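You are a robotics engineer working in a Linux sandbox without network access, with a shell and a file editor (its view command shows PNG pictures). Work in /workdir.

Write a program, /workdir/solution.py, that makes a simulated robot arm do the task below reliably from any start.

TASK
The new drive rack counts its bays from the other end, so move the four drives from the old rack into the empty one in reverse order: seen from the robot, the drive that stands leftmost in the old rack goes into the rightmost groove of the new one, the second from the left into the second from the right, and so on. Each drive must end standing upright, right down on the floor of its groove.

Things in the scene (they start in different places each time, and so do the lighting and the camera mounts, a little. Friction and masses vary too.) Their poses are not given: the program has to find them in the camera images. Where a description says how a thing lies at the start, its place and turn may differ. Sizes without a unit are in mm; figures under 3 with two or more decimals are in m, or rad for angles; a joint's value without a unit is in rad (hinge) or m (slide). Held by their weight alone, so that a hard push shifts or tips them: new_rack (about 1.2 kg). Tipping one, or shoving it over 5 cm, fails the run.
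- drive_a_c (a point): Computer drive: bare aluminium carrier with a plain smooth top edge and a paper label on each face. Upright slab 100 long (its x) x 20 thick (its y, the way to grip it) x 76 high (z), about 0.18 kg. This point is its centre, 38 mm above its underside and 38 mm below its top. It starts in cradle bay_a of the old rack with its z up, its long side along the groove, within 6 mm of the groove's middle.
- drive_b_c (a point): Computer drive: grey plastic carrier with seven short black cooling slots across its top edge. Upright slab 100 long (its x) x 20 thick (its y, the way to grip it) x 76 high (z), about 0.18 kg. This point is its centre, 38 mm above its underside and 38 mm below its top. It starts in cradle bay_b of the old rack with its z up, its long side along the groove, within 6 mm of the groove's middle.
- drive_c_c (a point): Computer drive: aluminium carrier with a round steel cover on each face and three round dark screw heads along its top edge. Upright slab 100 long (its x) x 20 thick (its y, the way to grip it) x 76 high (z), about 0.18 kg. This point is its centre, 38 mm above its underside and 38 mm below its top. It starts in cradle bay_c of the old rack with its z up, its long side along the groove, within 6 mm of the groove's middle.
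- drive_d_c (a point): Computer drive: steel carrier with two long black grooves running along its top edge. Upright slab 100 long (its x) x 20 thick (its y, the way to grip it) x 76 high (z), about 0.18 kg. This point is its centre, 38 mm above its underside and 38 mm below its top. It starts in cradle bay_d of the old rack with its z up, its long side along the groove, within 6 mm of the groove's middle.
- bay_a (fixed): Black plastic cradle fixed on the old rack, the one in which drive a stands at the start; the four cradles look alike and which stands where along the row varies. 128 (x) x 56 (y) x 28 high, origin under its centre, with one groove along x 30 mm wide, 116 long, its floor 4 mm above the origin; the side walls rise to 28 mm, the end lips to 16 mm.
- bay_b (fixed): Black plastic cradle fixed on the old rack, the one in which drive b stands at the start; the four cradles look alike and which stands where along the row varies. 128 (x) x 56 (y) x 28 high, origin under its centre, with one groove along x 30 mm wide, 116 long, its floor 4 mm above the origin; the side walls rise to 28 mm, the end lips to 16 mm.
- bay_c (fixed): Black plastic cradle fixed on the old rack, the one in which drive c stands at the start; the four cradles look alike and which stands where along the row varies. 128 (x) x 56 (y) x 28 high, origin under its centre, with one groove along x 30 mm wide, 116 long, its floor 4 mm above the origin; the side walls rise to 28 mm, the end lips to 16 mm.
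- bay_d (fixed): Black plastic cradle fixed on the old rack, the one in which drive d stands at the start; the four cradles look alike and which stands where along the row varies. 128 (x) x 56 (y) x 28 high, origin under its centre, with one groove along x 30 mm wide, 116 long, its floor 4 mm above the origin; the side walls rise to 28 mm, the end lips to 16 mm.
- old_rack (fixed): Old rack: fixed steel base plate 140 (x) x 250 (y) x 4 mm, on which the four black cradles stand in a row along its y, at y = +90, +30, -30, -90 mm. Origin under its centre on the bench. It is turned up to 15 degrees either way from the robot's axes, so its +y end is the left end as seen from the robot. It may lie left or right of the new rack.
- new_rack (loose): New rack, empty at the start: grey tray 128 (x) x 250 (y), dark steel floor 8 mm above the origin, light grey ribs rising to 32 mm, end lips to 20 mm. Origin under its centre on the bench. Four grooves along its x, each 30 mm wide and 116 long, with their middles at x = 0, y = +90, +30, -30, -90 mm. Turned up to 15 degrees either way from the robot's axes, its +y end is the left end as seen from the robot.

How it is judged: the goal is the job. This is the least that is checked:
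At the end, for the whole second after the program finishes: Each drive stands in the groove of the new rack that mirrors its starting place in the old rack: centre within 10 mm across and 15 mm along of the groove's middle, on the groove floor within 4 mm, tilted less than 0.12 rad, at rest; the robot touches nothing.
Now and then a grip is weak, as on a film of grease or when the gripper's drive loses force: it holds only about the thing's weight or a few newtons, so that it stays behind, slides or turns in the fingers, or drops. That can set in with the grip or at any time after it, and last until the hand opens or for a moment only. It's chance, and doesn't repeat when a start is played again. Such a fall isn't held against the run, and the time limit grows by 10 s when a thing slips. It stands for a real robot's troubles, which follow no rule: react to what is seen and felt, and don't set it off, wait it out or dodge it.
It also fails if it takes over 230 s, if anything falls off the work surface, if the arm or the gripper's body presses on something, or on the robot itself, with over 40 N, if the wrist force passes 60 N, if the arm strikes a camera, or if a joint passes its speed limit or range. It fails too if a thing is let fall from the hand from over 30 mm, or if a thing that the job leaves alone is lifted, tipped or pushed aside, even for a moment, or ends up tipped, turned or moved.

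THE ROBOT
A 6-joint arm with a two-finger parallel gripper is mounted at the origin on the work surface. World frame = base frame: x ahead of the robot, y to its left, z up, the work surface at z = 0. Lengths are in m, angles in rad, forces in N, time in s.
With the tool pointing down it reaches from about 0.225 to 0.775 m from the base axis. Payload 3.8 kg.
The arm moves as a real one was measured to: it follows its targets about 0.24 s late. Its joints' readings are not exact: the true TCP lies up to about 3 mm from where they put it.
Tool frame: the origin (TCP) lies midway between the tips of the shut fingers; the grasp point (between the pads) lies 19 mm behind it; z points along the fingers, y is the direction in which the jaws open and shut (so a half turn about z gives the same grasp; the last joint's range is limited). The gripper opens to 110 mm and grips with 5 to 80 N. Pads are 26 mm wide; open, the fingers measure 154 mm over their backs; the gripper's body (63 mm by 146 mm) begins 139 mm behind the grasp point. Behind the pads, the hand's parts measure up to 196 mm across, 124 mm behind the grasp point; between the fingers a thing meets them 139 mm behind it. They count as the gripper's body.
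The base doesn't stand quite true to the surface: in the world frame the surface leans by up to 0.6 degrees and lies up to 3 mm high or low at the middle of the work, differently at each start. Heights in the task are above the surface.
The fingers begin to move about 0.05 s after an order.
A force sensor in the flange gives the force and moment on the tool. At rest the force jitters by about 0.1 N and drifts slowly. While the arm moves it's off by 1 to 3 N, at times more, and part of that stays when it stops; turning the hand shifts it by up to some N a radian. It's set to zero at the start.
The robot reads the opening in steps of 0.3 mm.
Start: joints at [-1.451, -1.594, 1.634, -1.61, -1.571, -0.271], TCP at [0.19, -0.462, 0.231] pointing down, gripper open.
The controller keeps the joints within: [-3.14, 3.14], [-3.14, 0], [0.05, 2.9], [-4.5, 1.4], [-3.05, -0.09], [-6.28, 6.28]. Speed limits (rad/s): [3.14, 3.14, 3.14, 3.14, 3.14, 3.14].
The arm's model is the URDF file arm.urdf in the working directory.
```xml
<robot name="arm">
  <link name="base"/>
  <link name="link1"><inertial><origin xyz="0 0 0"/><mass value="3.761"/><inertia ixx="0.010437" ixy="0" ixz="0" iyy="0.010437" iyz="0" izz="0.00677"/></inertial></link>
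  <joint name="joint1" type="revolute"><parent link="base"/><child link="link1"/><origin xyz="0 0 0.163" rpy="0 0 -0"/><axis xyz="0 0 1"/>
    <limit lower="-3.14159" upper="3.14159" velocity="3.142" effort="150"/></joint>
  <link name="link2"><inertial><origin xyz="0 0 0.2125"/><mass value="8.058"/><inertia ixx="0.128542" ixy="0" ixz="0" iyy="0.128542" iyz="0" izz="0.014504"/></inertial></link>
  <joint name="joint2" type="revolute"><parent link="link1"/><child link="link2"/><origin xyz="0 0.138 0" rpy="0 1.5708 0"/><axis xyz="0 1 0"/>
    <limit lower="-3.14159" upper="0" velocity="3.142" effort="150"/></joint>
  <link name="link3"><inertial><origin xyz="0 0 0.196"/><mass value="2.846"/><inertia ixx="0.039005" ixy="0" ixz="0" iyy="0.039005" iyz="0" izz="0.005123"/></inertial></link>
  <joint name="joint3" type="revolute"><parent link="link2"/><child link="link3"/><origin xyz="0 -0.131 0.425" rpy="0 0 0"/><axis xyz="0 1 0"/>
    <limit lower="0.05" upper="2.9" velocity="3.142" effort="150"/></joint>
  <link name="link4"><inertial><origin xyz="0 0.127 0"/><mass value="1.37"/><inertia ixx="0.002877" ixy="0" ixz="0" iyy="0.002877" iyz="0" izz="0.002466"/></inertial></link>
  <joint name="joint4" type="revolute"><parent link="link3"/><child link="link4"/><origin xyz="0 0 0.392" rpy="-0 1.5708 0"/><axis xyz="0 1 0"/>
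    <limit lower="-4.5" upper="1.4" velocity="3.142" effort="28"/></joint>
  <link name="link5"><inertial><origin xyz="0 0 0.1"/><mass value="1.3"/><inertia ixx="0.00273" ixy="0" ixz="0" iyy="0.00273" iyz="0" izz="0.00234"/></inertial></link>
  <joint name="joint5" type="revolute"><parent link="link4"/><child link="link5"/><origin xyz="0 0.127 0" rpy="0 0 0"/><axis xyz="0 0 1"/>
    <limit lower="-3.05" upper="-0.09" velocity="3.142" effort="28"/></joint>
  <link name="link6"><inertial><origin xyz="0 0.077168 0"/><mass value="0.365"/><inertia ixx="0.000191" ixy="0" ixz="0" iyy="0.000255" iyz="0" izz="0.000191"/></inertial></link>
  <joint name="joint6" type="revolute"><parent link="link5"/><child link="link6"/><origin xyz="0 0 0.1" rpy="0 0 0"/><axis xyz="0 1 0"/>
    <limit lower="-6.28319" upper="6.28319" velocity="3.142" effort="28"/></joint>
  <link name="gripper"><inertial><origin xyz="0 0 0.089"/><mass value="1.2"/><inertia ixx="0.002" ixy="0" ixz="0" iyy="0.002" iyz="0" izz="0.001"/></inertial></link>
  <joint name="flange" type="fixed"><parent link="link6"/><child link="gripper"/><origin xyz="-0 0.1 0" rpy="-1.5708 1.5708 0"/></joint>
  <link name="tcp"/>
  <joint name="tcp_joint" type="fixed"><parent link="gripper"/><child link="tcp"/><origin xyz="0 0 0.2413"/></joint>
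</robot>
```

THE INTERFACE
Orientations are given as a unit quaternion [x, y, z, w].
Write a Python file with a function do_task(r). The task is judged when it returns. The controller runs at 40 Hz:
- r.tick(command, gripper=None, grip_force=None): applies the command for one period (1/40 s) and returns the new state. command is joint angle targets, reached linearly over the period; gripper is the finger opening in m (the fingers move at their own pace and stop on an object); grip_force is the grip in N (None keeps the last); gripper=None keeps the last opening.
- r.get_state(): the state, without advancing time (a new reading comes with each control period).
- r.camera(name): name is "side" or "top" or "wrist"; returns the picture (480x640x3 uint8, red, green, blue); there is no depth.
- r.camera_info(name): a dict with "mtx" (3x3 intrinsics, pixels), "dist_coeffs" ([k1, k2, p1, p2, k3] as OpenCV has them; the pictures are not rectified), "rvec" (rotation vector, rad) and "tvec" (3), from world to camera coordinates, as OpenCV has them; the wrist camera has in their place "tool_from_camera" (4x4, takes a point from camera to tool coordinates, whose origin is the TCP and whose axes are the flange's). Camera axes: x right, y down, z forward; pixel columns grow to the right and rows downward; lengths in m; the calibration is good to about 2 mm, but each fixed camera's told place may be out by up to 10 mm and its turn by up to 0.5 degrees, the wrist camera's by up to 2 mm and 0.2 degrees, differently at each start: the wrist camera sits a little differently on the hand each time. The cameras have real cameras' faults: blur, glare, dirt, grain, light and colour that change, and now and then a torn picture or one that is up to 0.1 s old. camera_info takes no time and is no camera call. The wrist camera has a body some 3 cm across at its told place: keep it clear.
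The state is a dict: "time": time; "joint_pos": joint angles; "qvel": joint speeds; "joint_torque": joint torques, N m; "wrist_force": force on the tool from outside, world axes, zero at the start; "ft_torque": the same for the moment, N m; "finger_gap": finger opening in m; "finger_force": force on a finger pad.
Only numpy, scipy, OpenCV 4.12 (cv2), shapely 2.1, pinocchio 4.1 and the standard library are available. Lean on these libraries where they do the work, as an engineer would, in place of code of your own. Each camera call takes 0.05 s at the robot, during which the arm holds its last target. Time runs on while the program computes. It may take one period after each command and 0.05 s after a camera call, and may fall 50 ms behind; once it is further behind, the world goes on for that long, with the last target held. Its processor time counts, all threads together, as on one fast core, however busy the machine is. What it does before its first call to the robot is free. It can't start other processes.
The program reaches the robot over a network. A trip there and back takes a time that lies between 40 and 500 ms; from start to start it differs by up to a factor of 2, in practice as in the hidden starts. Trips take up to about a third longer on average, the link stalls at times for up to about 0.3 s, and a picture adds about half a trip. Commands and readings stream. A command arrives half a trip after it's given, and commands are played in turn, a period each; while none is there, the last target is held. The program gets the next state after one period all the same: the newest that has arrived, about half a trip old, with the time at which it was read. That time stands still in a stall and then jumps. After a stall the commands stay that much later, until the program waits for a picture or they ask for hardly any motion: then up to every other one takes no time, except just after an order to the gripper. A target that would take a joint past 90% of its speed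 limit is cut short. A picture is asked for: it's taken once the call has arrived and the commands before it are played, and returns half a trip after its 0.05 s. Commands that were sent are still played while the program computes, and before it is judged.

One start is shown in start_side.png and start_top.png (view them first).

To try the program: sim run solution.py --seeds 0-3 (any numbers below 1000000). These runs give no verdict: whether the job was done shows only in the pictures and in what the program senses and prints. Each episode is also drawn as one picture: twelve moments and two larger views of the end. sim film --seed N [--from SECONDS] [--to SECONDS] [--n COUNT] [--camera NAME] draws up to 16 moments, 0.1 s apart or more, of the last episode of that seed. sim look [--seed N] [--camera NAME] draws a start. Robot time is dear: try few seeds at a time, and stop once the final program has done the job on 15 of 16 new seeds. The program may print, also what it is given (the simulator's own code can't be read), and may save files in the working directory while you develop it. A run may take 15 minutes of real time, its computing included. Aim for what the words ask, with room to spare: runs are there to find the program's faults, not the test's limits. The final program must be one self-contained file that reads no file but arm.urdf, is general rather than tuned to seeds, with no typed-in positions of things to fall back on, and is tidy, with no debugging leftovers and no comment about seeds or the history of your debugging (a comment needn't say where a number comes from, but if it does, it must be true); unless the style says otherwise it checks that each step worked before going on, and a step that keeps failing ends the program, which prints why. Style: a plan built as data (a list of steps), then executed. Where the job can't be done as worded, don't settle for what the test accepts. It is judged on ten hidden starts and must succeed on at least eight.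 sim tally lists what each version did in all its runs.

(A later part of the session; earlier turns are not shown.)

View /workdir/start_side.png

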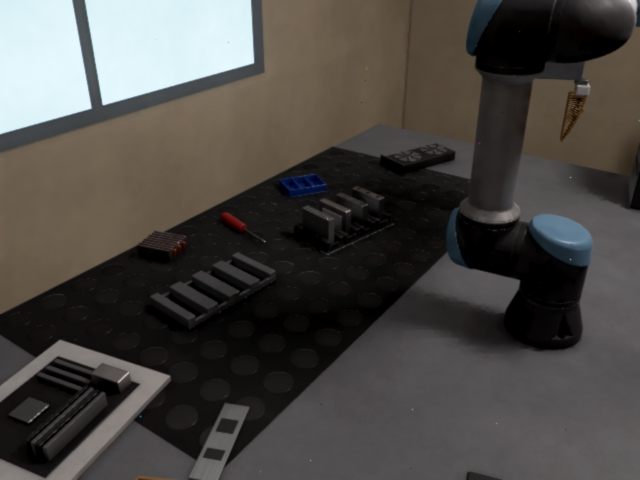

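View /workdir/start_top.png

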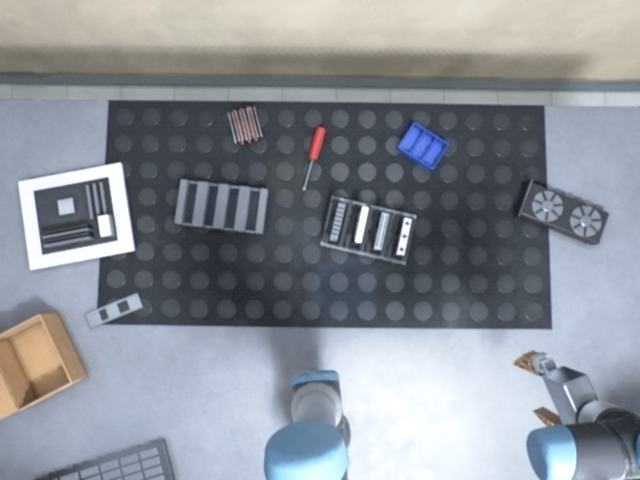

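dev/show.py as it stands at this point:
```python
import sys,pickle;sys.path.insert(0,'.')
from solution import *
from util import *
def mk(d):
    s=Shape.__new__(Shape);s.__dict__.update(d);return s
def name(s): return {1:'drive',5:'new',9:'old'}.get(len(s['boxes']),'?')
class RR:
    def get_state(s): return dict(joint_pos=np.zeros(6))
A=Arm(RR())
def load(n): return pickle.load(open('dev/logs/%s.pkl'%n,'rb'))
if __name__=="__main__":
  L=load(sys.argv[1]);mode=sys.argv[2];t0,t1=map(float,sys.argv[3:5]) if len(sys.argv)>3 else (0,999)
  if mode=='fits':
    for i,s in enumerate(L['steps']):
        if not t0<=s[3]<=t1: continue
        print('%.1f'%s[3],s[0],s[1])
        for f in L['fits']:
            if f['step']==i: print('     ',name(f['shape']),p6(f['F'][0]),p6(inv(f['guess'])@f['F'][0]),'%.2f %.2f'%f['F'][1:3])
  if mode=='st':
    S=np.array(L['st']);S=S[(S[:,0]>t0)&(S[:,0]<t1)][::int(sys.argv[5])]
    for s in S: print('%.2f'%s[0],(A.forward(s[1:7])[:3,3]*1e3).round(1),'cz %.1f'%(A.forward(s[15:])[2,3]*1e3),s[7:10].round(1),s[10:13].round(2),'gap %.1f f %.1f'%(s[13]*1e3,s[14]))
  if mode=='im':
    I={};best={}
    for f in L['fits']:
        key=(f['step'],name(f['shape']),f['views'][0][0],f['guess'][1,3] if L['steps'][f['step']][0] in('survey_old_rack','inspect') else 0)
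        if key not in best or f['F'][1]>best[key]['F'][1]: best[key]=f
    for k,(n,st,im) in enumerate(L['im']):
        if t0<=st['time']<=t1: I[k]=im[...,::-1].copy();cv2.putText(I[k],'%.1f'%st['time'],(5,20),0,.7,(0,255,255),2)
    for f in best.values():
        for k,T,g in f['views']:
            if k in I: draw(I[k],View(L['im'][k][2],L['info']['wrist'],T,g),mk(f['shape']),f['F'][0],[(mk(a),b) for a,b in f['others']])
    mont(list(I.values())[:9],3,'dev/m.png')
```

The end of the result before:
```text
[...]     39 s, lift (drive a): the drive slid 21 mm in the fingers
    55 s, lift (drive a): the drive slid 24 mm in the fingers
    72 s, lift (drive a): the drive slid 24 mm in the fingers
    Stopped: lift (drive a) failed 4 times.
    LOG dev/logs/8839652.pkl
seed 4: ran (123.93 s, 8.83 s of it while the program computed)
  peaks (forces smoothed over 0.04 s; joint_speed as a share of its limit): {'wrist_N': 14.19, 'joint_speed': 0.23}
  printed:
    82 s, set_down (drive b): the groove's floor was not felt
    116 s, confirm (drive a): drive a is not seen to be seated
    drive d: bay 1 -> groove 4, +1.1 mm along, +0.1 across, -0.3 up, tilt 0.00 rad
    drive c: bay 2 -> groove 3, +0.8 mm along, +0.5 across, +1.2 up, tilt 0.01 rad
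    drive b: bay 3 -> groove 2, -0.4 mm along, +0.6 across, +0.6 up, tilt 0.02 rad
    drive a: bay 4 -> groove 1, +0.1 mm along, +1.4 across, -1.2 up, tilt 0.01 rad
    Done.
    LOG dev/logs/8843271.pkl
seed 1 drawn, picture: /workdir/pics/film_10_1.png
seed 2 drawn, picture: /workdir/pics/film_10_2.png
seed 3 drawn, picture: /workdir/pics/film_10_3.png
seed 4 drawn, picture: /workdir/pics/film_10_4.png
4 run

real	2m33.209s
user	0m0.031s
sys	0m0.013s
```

```bash
cd /workdir; python3 dev/show.py 8839652 fits 15 45; python3 dev/show.py 8850177 fits 44 116;python3 dev/show.py 8843751 fits 97 108; python3 dev/show.py 8839652 im 19 56; cp dev/m.png dev/m2.png;  python3 dev/show.py 8850177 im 74 112; python3 dev/show.py 8843271 st 76 82 12;python3 dev/show.py 8850177 st 137 143 12
```

View /workdir/dev/m.png

View /workdir/dev/m2.png

```text
Traceback (most recent call last):
  File "/workdir/dev/show.py", line 9, in <module>
    A=Arm(RR())
  File "/workdir/solution.py", line 308, in __init__
    self.free_force = self.force    # the sensor's drifting reading when nothing is touched
                      ^^^^^^^^^^
  File "/workdir/solution.py", line 337, in force
    return np.array(self.state["wrist_force"])
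                    ~~~~~~~~~~^^^^^^^^^^^^^^^
KeyError: 'wrist_force'
Traceback (most recent call last):
  File "/workdir/dev/show.py", line 9, in <module>
    A=Arm(RR())
  File "/workdir/solution.py", line 308, in __init__
    self.free_force = self.force    # the sensor's drifting reading when nothing is touched
                      ^^^^^^^^^^
  File "/workdir/solution.py", line 337, in force
    return np.array(self.state["wrist_force"])
                    ~~~~~~~~~~^^^^^^^^^^^^^^^
KeyError: 'wrist_force'
Traceback (most recent call last):
  File "/workdir/dev/show.py", line 9, in <module>
    A=Arm(RR())
  File "/workdir/solution.py", line 308, in __init__
    self.free_force = self.force    # the sensor's drifting reading when nothing is touched
                      ^^^^^^^^^^
  File "/workdir/solution.py", line 337, in force
    return np.array(self.state["wrist_force"])
                    ~~~~~~~~~~^^^^^^^^^^^^^^^
KeyError: 'wrist_force'
Traceback (most recent call last):
  File "/workdir/dev/show.py", line 9, in <module>
    A=Arm(RR())
  File "/workdir/solution.py", line 308, in __init__
    self.free_force = self.force    # the sensor's drifting reading when nothing is touched
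                      ^^^^^^^^^^
  File "/workdir/solution.py", line 337, in force
    return np.array(self.state["wrist_force"])
                    ~~~~~~~~~~^^^^^^^^^^^^^^^
KeyError: 'wrist_force'
Traceback (most recent call last):
  File "/workdir/dev/show.py", line 9, in <module>
    A=Arm(RR())
  File "/workdir/solution.py", line 308, in __init__
    self.free_force = self.force    # the sensor's drifting reading when nothing is touched
                      ^^^^^^^^^^
  File "/workdir/solution.py", line 337, in force
    return np.array(self.state["wrist_force"])
                    ~~~~~~~~~~^^^^^^^^^^^^^^^
KeyError: 'wrist_force'
Traceback (most recent call last):
  File "/workdir/dev/show.py", line 9, in <module>
    A=Arm(RR())
  File "/workdir/solution.py", line 308, in __init__
    self.free_force = self.force    # the sensor's drifting reading when nothing is touched
                      ^^^^^^^^^^
  File "/workdir/solution.py", line 337, in force
    return np.array(self.state["wrist_force"])
                    ~~~~~~~~~~^^^^^^^^^^^^^^^
KeyError: 'wrist_force'
Traceback (most recent call last):
  File "/workdir/dev/show.py", line 9, in <module>
    A=Arm(RR())
  File "/workdir/solution.py", line 308, in __init__
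    self.free_force = self.force    # the sensor's drifting reading when nothing is touched
                      ^^^^^^^^^^
  File "/workdir/solution.py", line 337, in force
    return np.array(self.state["wrist_force"])
                    ~~~~~~~~~~^^^^^^^^^^^^^^^
KeyError: 'wrist_force'
```

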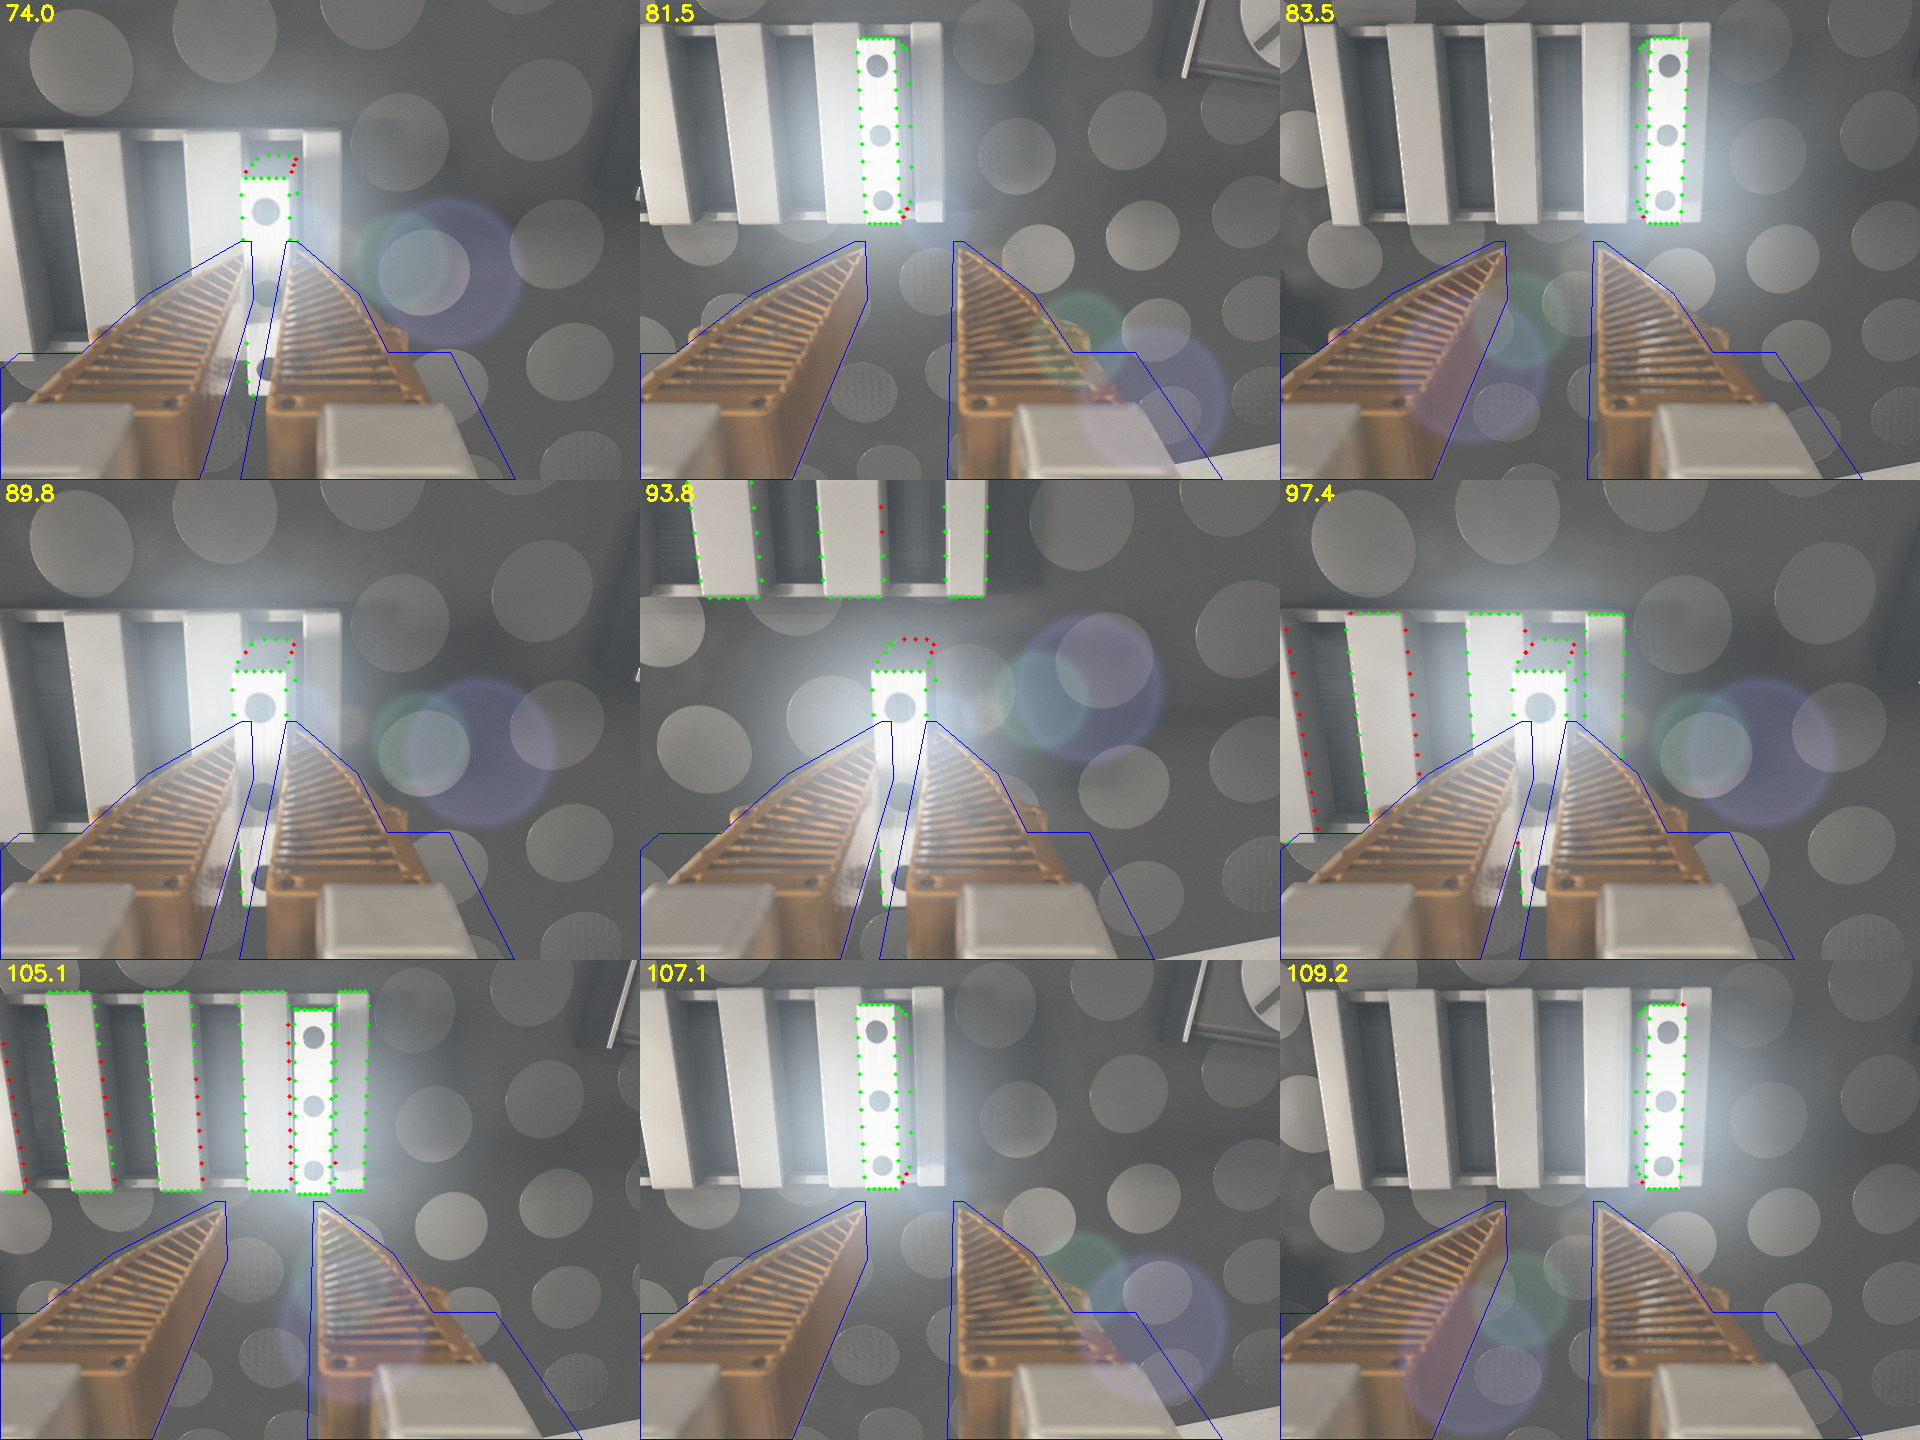

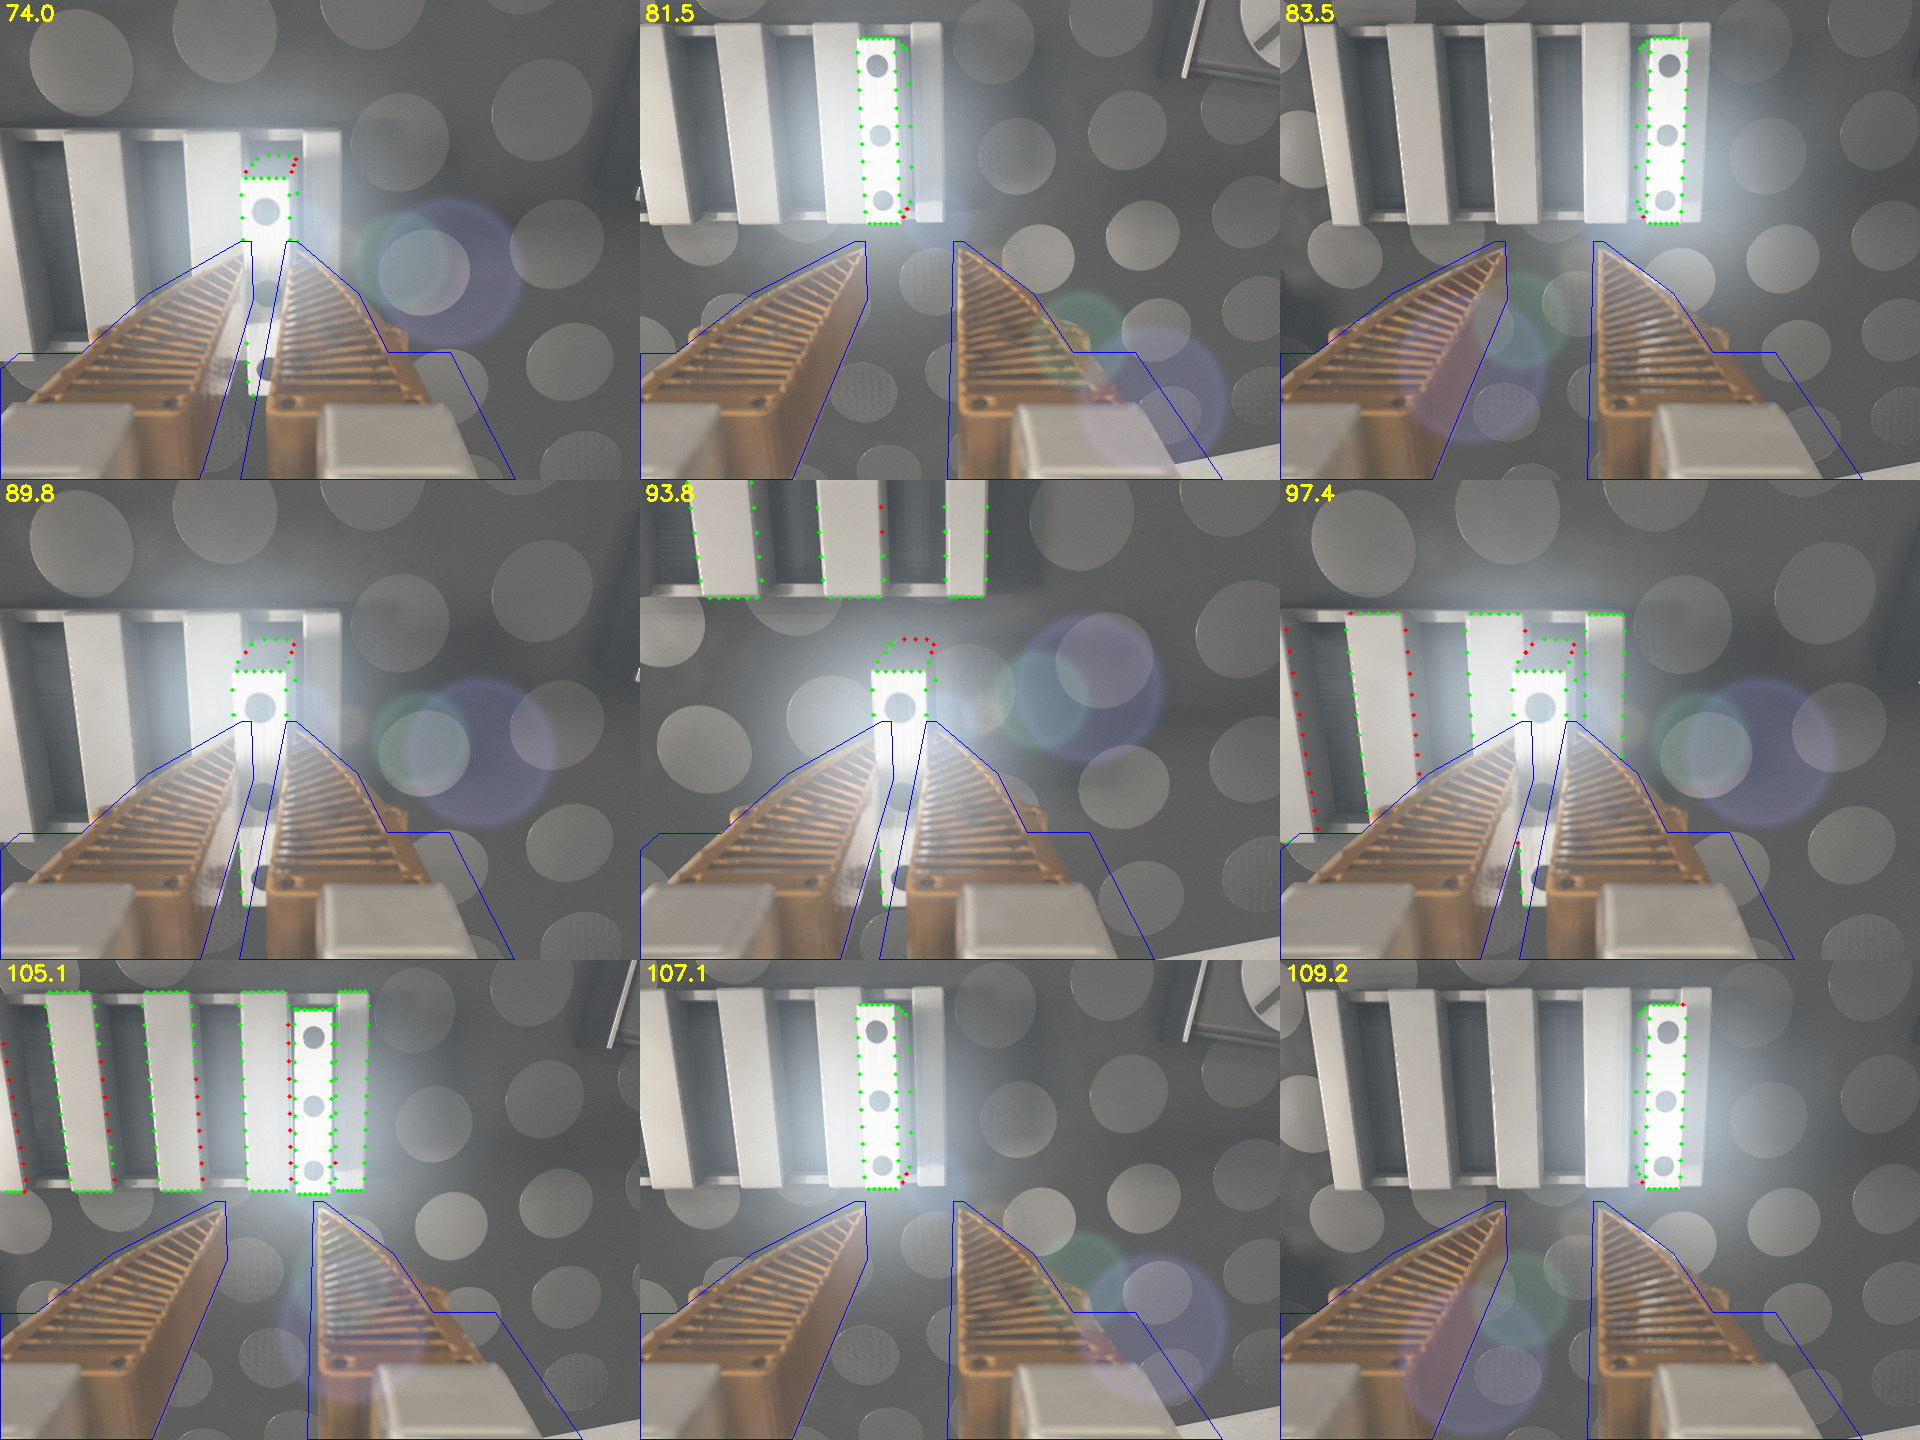

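```bash
cd /workdir; sed -i 's/dict(joint_pos=np.zeros(6))/dict(joint_pos=np.zeros(6),wrist_force=np.zeros(3),ft_torque=np.zeros(3))/' dev/show.py; python3 dev/show.py 8839652 fits 15 45; python3 dev/show.py 8850177 fits 44 116;python3 dev/show.py 8843751 fits 97 108; python3 dev/show.py 8839652 im 19 56; cp dev/m.png dev/m2.png;  python3 dev/show.py 8850177 im 74 112; python3 dev/show.py 8843271 st 76 82 12;python3 dev/show.py 8850177 st 137 143 12
```

View /workdir/dev/m.png

View /workdir/dev/m2.png

```text
22.0 recover ['a']
51.3 recover ['a']
102.3 recover ['d']
76.02 [438.5 -60.6  58. ] cz 57.5 [ 3.6 -1.9 -1.8] [-0.04 -0.12 -0.03] gap 19.2 f 14.0
76.33 [468.6 -65.7  57.9] cz 57.3 [ 4.3 -1.5 -1.8] [-0.03 -0.13 -0.02] gap 19.2 f 14.0
76.61 [497.5 -70.6  57.7] cz 57.3 [ 3.9 -1.8 -1.7] [-0.05 -0.15 -0.04] gap 19.2 f 14.0
76.92 [523.8 -75.   57.4] cz 57.3 [ 4.4 -1.7 -1.3] [-0.06 -0.18 -0.04] gap 19.2 f 14.0
77.22 [539.  -77.5  57.2] cz 57.3 [ 3.6 -1.2 -1.9] [-0.04 -0.17 -0.02] gap 19.2 f 14.0
78.23 [543.2 -78.2  57.1] cz 54.6 [ 3.8 -1.7 -1.4] [-0.05 -0.13 -0.04] gap 19.2 f 14.0
78.54 [543.2 -78.2  56.8] cz 45.8 [ 3.4 -1.5 -1.4] [-0.04 -0.13 -0.03] gap 19.2 f 14.0
78.84 [543.2 -78.2  52.4] cz 39.9 [ 4.  -1.9 -1.7] [-0.04 -0.13 -0.04] gap 19.2 f 14.0
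79.15 [543.1 -78.1  44.2] cz 39.8 [ 4.1 -1.2 -1. ] [-0.05 -0.13 -0.04] gap 19.2 f 14.0
79.45 [543.1 -78.1  40.2] cz 39.8 [ 4.2 -1.5 -0.8] [-0.06 -0.14 -0.03] gap 19.6 f 6.0
79.73 [543.2 -78.1  39.9] cz 38.9 [ 3.9 -1.3  1.1] [-0.   -0.11 -0.04] gap 19.6 f 6.0
80.05 [543.3 -78.1  39.6] cz 38.0 [ 4.4 -1.4  1. ] [-0.   -0.16 -0.03] gap 19.6 f 6.0
80.34 [543.3 -78.1  38.8] cz 37.1 [ 3.9 -1.3  1.1] [-0.01 -0.13 -0.03] gap 19.6 f 6.0
80.65 [543.3 -78.1  37.9] cz 36.2 [ 3.4 -1.7  1.2] [-0.02 -0.12 -0.02] gap 19.6 f 6.0
80.94 [543.3 -78.2  37.1] cz 35.3 [ 3.4 -1.2  1.1] [-0.03 -0.12 -0.03] gap 19.6 f 6.0
81.23 [543.3 -78.2  36.2] cz 34.4 [ 4.2 -1.5  0.9] [-0.04 -0.13 -0.05] gap 19.6 f 6.0
81.55 [543.3 -78.2  35.2] cz 33.8 [ 4.7 -1.3  1.2] [-0.01 -0.16 -0.04] gap 19.6 f 6.0
81.85 [543.3 -78.2  34.3] cz 33.8 [ 4.1 -1.7  0.8] [-0.04 -0.14 -0.03] gap 19.6 f 6.0
137.02 [530.  359.2  55.9] cz 41.5 [ 2.5  5.4 -2. ] [ 0.02 -0.02 -0.11] gap 19.2 f 14.0
137.32 [530.4 359.1  48.6] cz 41.5 [ 2.6  5.7 -1.5] [ 0.03 -0.03 -0.1 ] gap 19.2 f 14.0
137.62 [530.8 359.1  42.7] cz 41.5 [ 2.1  6.  -1.8] [ 0.02 -0.02 -0.11] gap 19.6 f 6.0
137.91 [530.9 359.1  41.4] cz 41.5 [ 2.4  6.  -1.6] [ 0.01 -0.01 -0.11] gap 19.6 f 6.0
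138.22 [530.9 359.1  41.3] cz 41.5 [ 2.8  6.2 -1.6] [ 0.03 -0.02 -0.11] gap 19.6 f 6.0
138.52 [530.9 359.1  41.2] cz 41.5 [ 2.8  6.2 -1.5] [ 0.03 -0.02 -0.12] gap 19.6 f 6.0
138.78 [530.9 359.1  41.2] cz 41.5 [ 2.6  6.3 -1.5] [ 0.03 -0.02 -0.11] gap 19.6 f 6.0
139.12 [530.9 359.1  41.2] cz 41.5 [ 2.5  5.9 -1.5] [ 0.02 -0.03 -0.11] gap 19.6 f 6.0
139.43 [530.9 359.1  41.2] cz 41.5 [ 2.8  5.9 -1.7] [ 0.03 -0.01 -0.11] gap 19.6 f 6.0
139.72 [530.9 359.1  41.2] cz 41.5 [ 2.5  6.  -1.5] [ 0.02 -0.02 -0.1 ] gap 19.6 f 6.0
140.00 [530.9 359.1  41.2] cz 41.5 [ 2.5  5.8 -1.3] [ 0.03 -0.01 -0.1 ] gap 19.6 f 6.0
140.32 [530.9 359.1  41.2] cz 40.6 [ 3.1  5.9 -1.7] [ 0.02 -0.01 -0.11] gap 19.6 f 6.0
140.60 [530.9 359.1  41.2] cz 39.7 [ 2.8  6.  -1.3] [ 0.02 -0.02 -0.1 ] gap 19.6 f 6.0
140.91 [530.9 359.1  40.8] cz 38.8 [ 2.9  6.5 -1.8] [ 0.02 -0.03 -0.11] gap 19.6 f 6.0
141.21 [530.9 359.1  39.9] cz 37.9 [ 2.5  6.7 -1.7] [ 0.03 -0.02 -0.12] gap 19.6 f 6.0
141.52 [530.9 359.1  39. ] cz 37.0 [ 2.6  6.4 -1.2] [ 0.02 -0.01 -0.11] gap 19.6 f 6.0
141.82 [530.9 359.1  38.1] cz 36.1 [ 3.   6.9 -1.7] [ 0.03 -0.02 -0.14] gap 19.6 f 6.0
142.11 [530.9 359.1  37.3] cz 35.5 [ 3.1  6.4 -1.8] [ 0.03 -0.02 -0.12] gap 19.6 f 6.0
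142.42 [530.9 359.1  36.4] cz 35.5 [ 3.1  6.8 -1.8] [ 0.03 -0.02 -0.12] gap 19.6 f 6.0
142.70 [530.9 359.1  35.5] cz 35.5 [ 2.8  6.3 -1.8] [ 0.03 -0.01 -0.12] gap 19.6 f 6.0
Traceback (most recent call last):
  File "/workdir/dev/show.py", line 18, in <module>
    if f['step']==i: print('     ',name(f['shape']),p6(f['F'][0]),p6(inv(f['guess'])@f['F'][0]),'%.2f %.2f'%f['F'][1:3])
                                   ~~~~^^^^^^^^^^^^
  File "/workdir/dev/show.py", line 6, in name
    def name(s): return {1:'drive',5:'new',9:'old'}.get(len(s['boxes']),'?')
                                                            ~^^^^^^^^^
KeyError: 'boxes'
Traceback (most recent call last):
  File "/workdir/dev/show.py", line 18, in <module>
    if f['step']==i: print('     ',name(f['shape']),p6(f['F'][0]),p6(inv(f['guess'])@f['F'][0]),'%.2f %.2f'%f['F'][1:3])
                                   ~~~~^^^^^^^^^^^^
  File "/workdir/dev/show.py", line 6, in name
    def name(s): return {1:'drive',5:'new',9:'old'}.get(len(s['boxes']),'?')
                                                            ~^^^^^^^^^
KeyError: 'boxes'
Traceback (most recent call last):
  File "/workdir/dev/show.py", line 18, in <module>
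    if f['step']==i: print('     ',name(f['shape']),p6(f['F'][0]),p6(inv(f['guess'])@f['F'][0]),'%.2f %.2f'%f['F'][1:3])
                                   ~~~~^^^^^^^^^^^^
  File "/workdir/dev/show.py", line 6, in name
    def name(s): return {1:'drive',5:'new',9:'old'}.get(len(s['boxes']),'?')
                                                            ~^^^^^^^^^
KeyError: 'boxes'
Traceback (most recent call last):
  File "/workdir/dev/show.py", line 25, in <module>
    key=(f['step'],name(f['shape']),f['views'][0][0],f['guess'][1,3] if L['steps'][f['step']][0] in('survey_old_rack','inspect') else 0)
                   ~~~~^^^^^^^^^^^^
  File "/workdir/dev/show.py", line 6, in name
    def name(s): return {1:'drive',5:'new',9:'old'}.get(len(s['boxes']),'?')
                                                            ~^^^^^^^^^
KeyError: 'boxes'
Traceback (most recent call last):
  File "/workdir/dev/show.py", line 25, in <module>
    key=(f['step'],name(f['shape']),f['views'][0][0],f['guess'][1,3] if L['steps'][f['step']][0] in('survey_old_rack','inspect') else 0)
                   ~~~~^^^^^^^^^^^^
  File "/workdir/dev/show.py", line 6, in name
    def name(s): return {1:'drive',5:'new',9:'old'}.get(len(s['boxes']),'?')
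                                                            ~^^^^^^^^^
KeyError: 'boxes'
```

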